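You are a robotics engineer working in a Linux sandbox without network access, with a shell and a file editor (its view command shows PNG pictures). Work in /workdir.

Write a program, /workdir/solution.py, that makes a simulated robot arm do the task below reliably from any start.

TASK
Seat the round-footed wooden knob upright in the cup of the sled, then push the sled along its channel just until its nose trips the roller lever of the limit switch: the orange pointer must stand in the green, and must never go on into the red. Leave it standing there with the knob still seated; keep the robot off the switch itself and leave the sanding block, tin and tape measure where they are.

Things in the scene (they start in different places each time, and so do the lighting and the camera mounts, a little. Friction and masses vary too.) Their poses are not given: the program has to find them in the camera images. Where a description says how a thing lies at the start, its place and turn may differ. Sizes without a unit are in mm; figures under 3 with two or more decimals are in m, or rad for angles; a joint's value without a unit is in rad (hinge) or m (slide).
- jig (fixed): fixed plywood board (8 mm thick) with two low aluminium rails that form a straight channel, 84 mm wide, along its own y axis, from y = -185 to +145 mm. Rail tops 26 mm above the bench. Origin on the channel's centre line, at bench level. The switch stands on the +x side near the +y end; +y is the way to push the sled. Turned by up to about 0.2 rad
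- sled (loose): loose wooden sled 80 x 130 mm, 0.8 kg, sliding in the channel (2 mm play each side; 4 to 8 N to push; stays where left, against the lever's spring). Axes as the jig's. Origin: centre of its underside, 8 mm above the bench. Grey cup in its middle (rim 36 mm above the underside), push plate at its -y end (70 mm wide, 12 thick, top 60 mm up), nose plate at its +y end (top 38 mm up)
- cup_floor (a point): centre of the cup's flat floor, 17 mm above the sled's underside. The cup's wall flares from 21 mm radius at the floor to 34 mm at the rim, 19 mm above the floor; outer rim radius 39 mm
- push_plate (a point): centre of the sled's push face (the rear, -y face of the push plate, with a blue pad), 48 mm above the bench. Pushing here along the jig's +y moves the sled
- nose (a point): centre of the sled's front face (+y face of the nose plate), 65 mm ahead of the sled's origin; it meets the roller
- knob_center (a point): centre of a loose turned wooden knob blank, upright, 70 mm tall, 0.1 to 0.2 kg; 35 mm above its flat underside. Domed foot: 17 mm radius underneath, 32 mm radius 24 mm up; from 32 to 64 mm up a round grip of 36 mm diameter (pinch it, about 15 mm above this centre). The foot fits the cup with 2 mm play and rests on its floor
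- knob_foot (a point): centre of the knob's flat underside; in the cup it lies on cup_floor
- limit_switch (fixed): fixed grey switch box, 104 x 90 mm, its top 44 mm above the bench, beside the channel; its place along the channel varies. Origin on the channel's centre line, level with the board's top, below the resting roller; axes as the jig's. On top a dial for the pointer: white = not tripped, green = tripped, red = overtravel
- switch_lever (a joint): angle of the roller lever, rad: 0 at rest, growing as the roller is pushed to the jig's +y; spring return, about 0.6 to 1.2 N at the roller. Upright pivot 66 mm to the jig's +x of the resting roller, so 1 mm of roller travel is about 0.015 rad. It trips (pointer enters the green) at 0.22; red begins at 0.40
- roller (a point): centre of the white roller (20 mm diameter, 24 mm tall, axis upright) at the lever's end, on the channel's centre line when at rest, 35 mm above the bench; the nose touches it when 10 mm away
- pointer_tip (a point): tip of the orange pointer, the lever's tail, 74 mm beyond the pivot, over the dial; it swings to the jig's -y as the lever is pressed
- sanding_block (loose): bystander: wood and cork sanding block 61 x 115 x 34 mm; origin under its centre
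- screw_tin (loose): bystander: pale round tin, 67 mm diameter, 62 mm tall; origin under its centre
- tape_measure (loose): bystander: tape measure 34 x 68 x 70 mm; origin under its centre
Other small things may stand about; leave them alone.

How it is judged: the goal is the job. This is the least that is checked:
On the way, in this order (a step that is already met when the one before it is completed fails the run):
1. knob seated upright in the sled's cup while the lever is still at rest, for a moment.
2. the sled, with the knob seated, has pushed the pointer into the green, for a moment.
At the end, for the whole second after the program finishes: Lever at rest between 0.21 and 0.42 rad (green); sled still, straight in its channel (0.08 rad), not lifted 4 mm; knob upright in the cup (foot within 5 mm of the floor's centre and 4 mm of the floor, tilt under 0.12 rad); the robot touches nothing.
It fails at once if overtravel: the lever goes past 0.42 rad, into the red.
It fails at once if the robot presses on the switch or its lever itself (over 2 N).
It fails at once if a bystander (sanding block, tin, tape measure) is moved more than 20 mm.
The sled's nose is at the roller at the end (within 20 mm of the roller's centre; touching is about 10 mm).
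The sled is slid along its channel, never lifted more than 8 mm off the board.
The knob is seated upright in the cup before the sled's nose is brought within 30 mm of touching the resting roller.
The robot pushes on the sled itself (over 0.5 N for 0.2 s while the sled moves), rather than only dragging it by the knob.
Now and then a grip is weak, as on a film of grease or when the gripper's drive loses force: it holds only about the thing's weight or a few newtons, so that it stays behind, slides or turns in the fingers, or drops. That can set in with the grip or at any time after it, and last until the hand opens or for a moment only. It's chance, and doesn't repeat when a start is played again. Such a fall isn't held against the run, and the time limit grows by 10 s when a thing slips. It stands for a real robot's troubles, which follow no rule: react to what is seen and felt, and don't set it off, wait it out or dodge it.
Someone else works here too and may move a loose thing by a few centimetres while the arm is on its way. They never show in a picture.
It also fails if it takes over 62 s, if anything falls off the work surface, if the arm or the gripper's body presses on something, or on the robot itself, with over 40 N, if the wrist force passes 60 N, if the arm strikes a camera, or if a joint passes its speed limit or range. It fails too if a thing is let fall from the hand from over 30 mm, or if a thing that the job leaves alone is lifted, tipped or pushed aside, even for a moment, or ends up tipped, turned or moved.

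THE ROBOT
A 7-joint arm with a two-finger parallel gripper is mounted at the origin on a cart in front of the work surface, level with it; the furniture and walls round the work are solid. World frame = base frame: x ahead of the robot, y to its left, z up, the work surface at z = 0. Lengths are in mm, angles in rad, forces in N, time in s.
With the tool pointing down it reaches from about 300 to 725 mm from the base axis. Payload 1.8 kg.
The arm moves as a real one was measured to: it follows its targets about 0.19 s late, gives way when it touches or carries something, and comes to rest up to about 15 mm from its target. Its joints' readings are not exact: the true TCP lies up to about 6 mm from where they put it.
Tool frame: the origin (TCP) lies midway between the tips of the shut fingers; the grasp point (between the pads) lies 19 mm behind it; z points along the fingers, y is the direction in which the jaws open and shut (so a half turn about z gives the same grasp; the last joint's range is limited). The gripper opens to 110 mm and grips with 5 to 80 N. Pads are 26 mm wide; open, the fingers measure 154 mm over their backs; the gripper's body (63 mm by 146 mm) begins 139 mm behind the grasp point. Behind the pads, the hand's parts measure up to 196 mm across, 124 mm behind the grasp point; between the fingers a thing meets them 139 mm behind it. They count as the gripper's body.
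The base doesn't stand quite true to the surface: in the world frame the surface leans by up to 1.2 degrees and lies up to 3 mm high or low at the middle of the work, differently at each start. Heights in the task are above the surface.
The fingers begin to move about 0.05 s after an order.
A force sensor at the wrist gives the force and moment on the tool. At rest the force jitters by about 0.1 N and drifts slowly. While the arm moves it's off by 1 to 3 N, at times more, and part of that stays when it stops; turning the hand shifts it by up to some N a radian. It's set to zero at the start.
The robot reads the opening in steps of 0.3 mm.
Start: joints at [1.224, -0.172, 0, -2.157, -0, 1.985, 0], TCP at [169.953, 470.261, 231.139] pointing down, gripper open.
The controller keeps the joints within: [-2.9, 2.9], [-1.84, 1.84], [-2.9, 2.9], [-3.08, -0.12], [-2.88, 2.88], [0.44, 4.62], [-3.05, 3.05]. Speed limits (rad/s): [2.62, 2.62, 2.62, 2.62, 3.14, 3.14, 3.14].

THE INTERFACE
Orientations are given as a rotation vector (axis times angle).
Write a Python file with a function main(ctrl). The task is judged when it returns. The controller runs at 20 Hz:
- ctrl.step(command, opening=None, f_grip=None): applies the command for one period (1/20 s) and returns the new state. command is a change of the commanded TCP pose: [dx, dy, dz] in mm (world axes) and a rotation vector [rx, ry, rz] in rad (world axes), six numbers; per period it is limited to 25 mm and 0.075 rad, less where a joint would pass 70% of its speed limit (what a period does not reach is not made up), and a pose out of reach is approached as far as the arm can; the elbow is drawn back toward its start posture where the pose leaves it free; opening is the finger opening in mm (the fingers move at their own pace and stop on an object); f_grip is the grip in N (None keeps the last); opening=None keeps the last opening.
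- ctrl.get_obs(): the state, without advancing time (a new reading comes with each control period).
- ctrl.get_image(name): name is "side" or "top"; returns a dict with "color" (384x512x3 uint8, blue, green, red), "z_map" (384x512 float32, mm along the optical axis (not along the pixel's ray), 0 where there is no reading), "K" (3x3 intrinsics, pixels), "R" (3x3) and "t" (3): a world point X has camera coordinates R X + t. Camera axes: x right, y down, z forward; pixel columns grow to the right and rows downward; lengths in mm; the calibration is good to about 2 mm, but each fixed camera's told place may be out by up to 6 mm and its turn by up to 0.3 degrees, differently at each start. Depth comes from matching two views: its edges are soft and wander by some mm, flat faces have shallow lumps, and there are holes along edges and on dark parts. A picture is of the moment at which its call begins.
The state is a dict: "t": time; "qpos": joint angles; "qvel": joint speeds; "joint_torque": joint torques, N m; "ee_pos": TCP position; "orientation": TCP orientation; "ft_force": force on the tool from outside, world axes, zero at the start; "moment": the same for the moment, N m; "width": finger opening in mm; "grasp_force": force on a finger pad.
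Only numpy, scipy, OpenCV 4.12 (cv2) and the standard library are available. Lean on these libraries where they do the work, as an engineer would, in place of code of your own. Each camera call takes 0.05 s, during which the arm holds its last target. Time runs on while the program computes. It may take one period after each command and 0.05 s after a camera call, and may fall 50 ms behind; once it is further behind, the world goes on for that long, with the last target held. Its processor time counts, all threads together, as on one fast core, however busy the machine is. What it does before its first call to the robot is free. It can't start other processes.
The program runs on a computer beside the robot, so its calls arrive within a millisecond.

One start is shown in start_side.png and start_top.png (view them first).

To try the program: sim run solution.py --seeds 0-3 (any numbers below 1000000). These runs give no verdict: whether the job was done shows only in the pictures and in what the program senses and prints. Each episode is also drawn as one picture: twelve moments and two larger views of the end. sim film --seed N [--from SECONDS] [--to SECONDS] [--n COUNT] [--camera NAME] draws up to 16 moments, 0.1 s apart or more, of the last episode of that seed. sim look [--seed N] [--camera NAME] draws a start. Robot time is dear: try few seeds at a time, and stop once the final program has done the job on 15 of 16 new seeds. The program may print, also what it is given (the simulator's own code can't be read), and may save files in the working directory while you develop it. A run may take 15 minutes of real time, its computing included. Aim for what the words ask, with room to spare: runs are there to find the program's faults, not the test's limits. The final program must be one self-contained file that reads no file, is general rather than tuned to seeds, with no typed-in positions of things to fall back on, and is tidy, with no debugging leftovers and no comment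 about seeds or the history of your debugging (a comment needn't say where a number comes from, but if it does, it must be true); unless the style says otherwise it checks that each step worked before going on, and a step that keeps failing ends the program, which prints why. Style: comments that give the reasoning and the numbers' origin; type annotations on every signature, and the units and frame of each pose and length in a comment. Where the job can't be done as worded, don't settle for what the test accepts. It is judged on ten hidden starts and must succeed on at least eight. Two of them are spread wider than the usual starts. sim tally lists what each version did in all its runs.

View /workdir/start_side.png

View /workdir/start_top.png

```bash
cd /workdir; ls -la; sim --help; sim run --help; sim look --help; sim film --help; python3 -V; nproc
```

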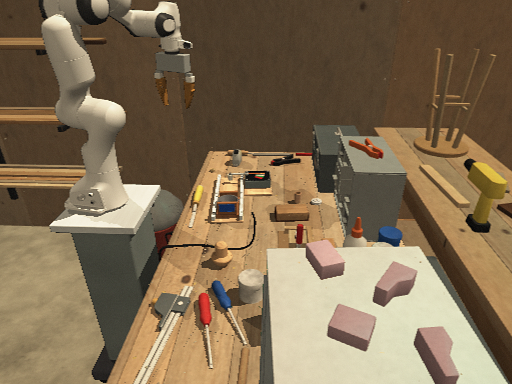

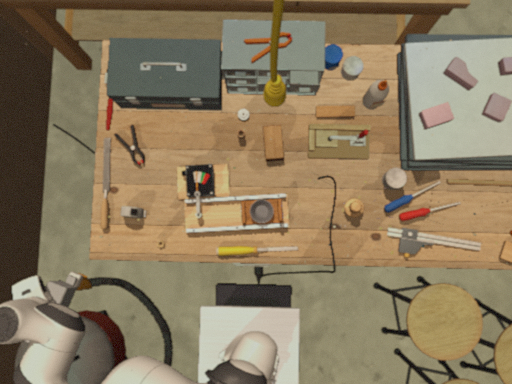

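```text
total 640
drwxr-xr-x  3 agent agent   4096 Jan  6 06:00 .
drwxr-xr-x 23 root  root    4096 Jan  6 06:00 ..
drwxr-xr-x  2 agent agent   4096 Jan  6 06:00 pics
-rw-r--r--  1 agent agent 314504 Jan  1  1970 start_side.png
-rw-r--r--  1 agent agent 324667 Jan  1  1970 start_top.png
usage: sim [-h] {run,look,film,tally} ...

positional arguments:
  {run,look,film,tally}

options:
  -h, --help            show this help message and exit
usage: sim run [-h] [--seeds SEEDS] [--film] program

positional arguments:
  program

options:
  -h, --help     show this help message and exit
  --seeds SEEDS
  --film
usage: sim look [-h] [--seed SEED] [--camera CAMERA]

options:
  -h, --help       show this help message and exit
  --seed SEED
  --camera CAMERA
usage: sim film [-h] [--seed SEED] [--from START] [--to STOP] [--n N]
                [--camera CAMERA]

options:
  -h, --help       show this help message and exit
  --seed SEED
  --from START
  --to STOP
  --n N
  --camera CAMERA
Python 3.13.15
4
```

```bash
cd /workdir; mkdir -p data; cat > cap.py <<'E'
import numpy as np, pickle, time, os
def main(ctrl):
    d={'obs':ctrl.get_obs()}
    for n in ('top','side'):
        d[n]=[ctrl.get_image(n) for _ in range(3)]
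    k=len(os.listdir('data'))
    name='data/cap_%d_%d.pkl'%(int(time.time()*1000)%10**9,os.getpid())
    pickle.dump(d,open(name,'wb'))
    print(name, d['obs'])
    for n in ('top','side'): print(d[n][0]['K'],d[n][0]['R'],d[n][0]['t'])
E
sim run cap.py --seeds 0-3; ls data pics; sim tally
```

```text
seed 0: ran (1.6 s)
  peaks (forces smoothed over 0.04 s; joint_speed as a share of its limit): {'wrist_N': 0.05, 'joint_speed': 0.0}
  printed:
    data/cap_215297787_932.pkl {'t': 0.0, 'qpos': array([ 1.22397274e+00, -1.72957066e-01, -1.03714085e-03, -2.15616316e+00,
           -3.21250139e-07,  1.98553902e+00,  1.69588716e-05]), 'qvel': array([-8.74091559e-04, -8.71777352e-05, -6.48633972e-04,  1.74475309e-04,
            4.67468762e-04,  7.60936596e-04,  8.87287196e-05]), 'joint_torque': array([-2.37831799e-02, -2.68770012e+01, -1.02158945e-01,  2.48392654e+01,
            7.33419881e-01,  2.53965877e+00, -3.50721647e-02]), 'ee_pos': array([170.61427155, 470.59769916, 232.0582684 ]), 'orientation': array([-2.57114011, -1.80263852, -0.00283838]), 'ft_force': array([0., 0., 0.]), 'moment': array([-0.00156379, -0.00101152, -0.00235219]), 'grasp_force': 0.0, 'width': 110.376}
    [[510.87856532   0.         253.94566138]
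     [  0.         510.87856532 187.29649507]
     [  0.           0.           1.        ]] [[ 0.00264421 -0.99995241 -0.00939097]
     [-0.99219866 -0.00145299 -0.12465838]
     [ 0.12463881  0.00964733 -0.99215528]] [  -2.48352377  560.88678416 1594.48276972]
    [[371.4447183    0.         257.0703753 ]
     [  0.         371.4447183  194.46338794]
     [  0.           0.           1.        ]] [[ 0.9986263   0.04826126 -0.02040495]
     [ 0.00408421 -0.45993498 -0.8879432 ]
     [-0.05223821  0.8866401  -0.45950028]] [-534.5722274    44.65073109 1388.5671588 ]
seed 1: ran (1.67 s, 0.07 s of it while the program computed)
  peaks (forces smoothed over 0.04 s; joint_speed as a share of its limit): {'wrist_N': 0.04, 'joint_speed': 0.0}
  printed:
    data/cap_215297588_929.pkl {'t': 0.0, 'qpos': array([ 1.22399201e+00, -1.72925511e-01, -1.05944637e-03, -2.15617108e+00,
            2.78868220e-06,  1.98558528e+00, -4.53879968e-06]), 'qvel': array([-6.55328799e-04,  7.99488726e-05,  7.54280720e-04,  7.35990065e-04,
            5.47407838e-04,  2.93508786e-04, -1.18722928e-05]), 'joint_torque': array([ -0.32780113, -26.33570373,  -0.44813605,  24.99291096,
             0.75457985,   2.60663988,  -0.03625514]), 'ee_pos': array([170.61760509, 470.6066341 , 232.04282504]), 'orientation': array([-2.57111668, -1.80265571, -0.00284111]), 'ft_force': array([0., 0., 0.]), 'moment': array([ 0.00232116, -0.00531071,  0.00157123]), 'grasp_force': 0.0, 'width': 110.376}
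    [[510.87856532   0.         253.94566138]
     [  0.         510.87856532 187.29649507]
     [  0.           0.           1.        ]] [[-0.0191589  -0.99980746  0.00423968]
     [-0.99590457  0.01870902 -0.08845368]
     [ 0.08835733 -0.005917   -0.99607127]] [  -7.17202948  528.52553883 1606.86084975]
    [[371.4447183    0.         257.0703753 ]
     [  0.         371.4447183  194.46338794]
     [  0.           0.           1.        ]] [[ 0.99736011  0.06737873 -0.02707248]
     [ 0.01012849 -0.4982674  -0.86696425]
     [-0.07190428  0.86440136 -0.49763448]] [-535.5800018    16.73784907 1406.74851324]
seed 2: ran (1.6 s)
  peaks (forces smoothed over 0.04 s; joint_speed as a share of its limit): {'wrist_N': 0.04, 'joint_speed': 0.0}
  printed:
    data/cap_215298215_928.pkl {'t': 0.0, 'qpos': array([ 1.22399564e+00, -1.72951594e-01, -1.04833032e-03, -2.15616494e+00,
           -9.02470582e-06,  1.98557279e+00,  2.77173743e-06]), 'qvel': array([ 4.18885274e-04,  4.46873535e-04,  5.25986119e-04, -5.41523679e-05,
            5.60371083e-04,  7.86301113e-05,  1.37554971e-04]), 'joint_torque': array([  0.05142751, -26.98748023,  -0.05175983,  24.81265788,
             0.74732806,   2.53013525,  -0.07686737]), 'ee_pos': array([170.61437692, 470.60876781, 232.05768289]), 'orientation': array([-2.57110503, -1.80267061, -0.00287791]), 'ft_force': array([0., 0., 0.]), 'moment': array([ 0.00058458,  0.00304978, -0.00166102]), 'grasp_force': 0.0, 'width': 110.376}
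    [[510.87856532   0.         253.94566138]
     [  0.         510.87856532 187.29649507]
     [  0.           0.           1.        ]] [[-0.02921361 -0.99936909 -0.02019887]
     [-0.99160406  0.03152137 -0.12541052]
     [ 0.1259681   0.01636559 -0.99189929]] [   3.56187313  545.48041744 1616.54744553]
    [[371.4447183    0.         257.0703753 ]
     [  0.         371.4447183  194.46338794]
     [  0.           0.           1.        ]] [[ 0.99849642  0.05387575 -0.01011446]
     [ 0.01545571 -0.45372105 -0.89100973]
     [-0.05259296  0.8895137  -0.45387153]] [-554.44951227   56.68069697 1396.8432141 ]
seed 3: ran (1.6 s)
  peaks (forces smoothed over 0.04 s; joint_speed as a share of its limit): {'wrist_N': 0.05, 'joint_speed': 0.0}
  printed:
    data/cap_215298397_931.pkl {'t': 0.0, 'qpos': array([ 1.22396670e+00, -1.72952568e-01, -1.12153001e-03, -2.15616743e+00,
            1.74985873e-05,  1.98555959e+00,  6.09766648e-06]), 'qvel': array([ 0.00015776,  0.00021298, -0.00045711, -0.00115945, -0.00052916,
            0.00011003,  0.00043618]), 'joint_torque': array([  0.58596875, -26.907047  ,   0.55084087,  24.78811999,
             0.77809527,   2.55800159,  -0.02934365]), 'ee_pos': array([170.6517767 , 470.58929397, 232.05581392]), 'orientation': array([-2.57119103, -1.80251029, -0.00282582]), 'ft_force': array([0., 0., 0.]), 'moment': array([-0.00154483, -0.0021476 , -0.00328405]), 'grasp_force': 0.0, 'width': 110.376}
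    [[510.87856532   0.         253.94566138]
     [  0.         510.87856532 187.29649507]
     [  0.           0.           1.        ]] [[-0.01232905 -0.99988471 -0.00886315]
     [-0.99135921  0.01338062 -0.13049094]
     [ 0.13059449  0.00717773 -0.99140988]] [  -8.14923257  539.84950084 1605.27716737]
    [[371.4447183    0.         257.0703753 ]
     [  0.         371.4447183  194.46338794]
     [  0.           0.           1.        ]] [[ 0.99738345  0.05693577  0.04454849]
     [ 0.06633158 -0.47570159 -0.87710212]
     [-0.0287467   0.87776211 -0.47823353]] [-553.44933246   -2.44024509 1383.23925971]
4 run
data:
cap_215297588_929.pkl
cap_215297787_932.pkl
cap_215298215_928.pkl
cap_215298397_931.pkl

pics:
version 1, cap.py: 4 runs, on seeds 0-3; peak wrist force 0 N, highest fall 0 mm, largest shift of a thing to be left alone 0 mm
The program as it stands hasn't run.
```

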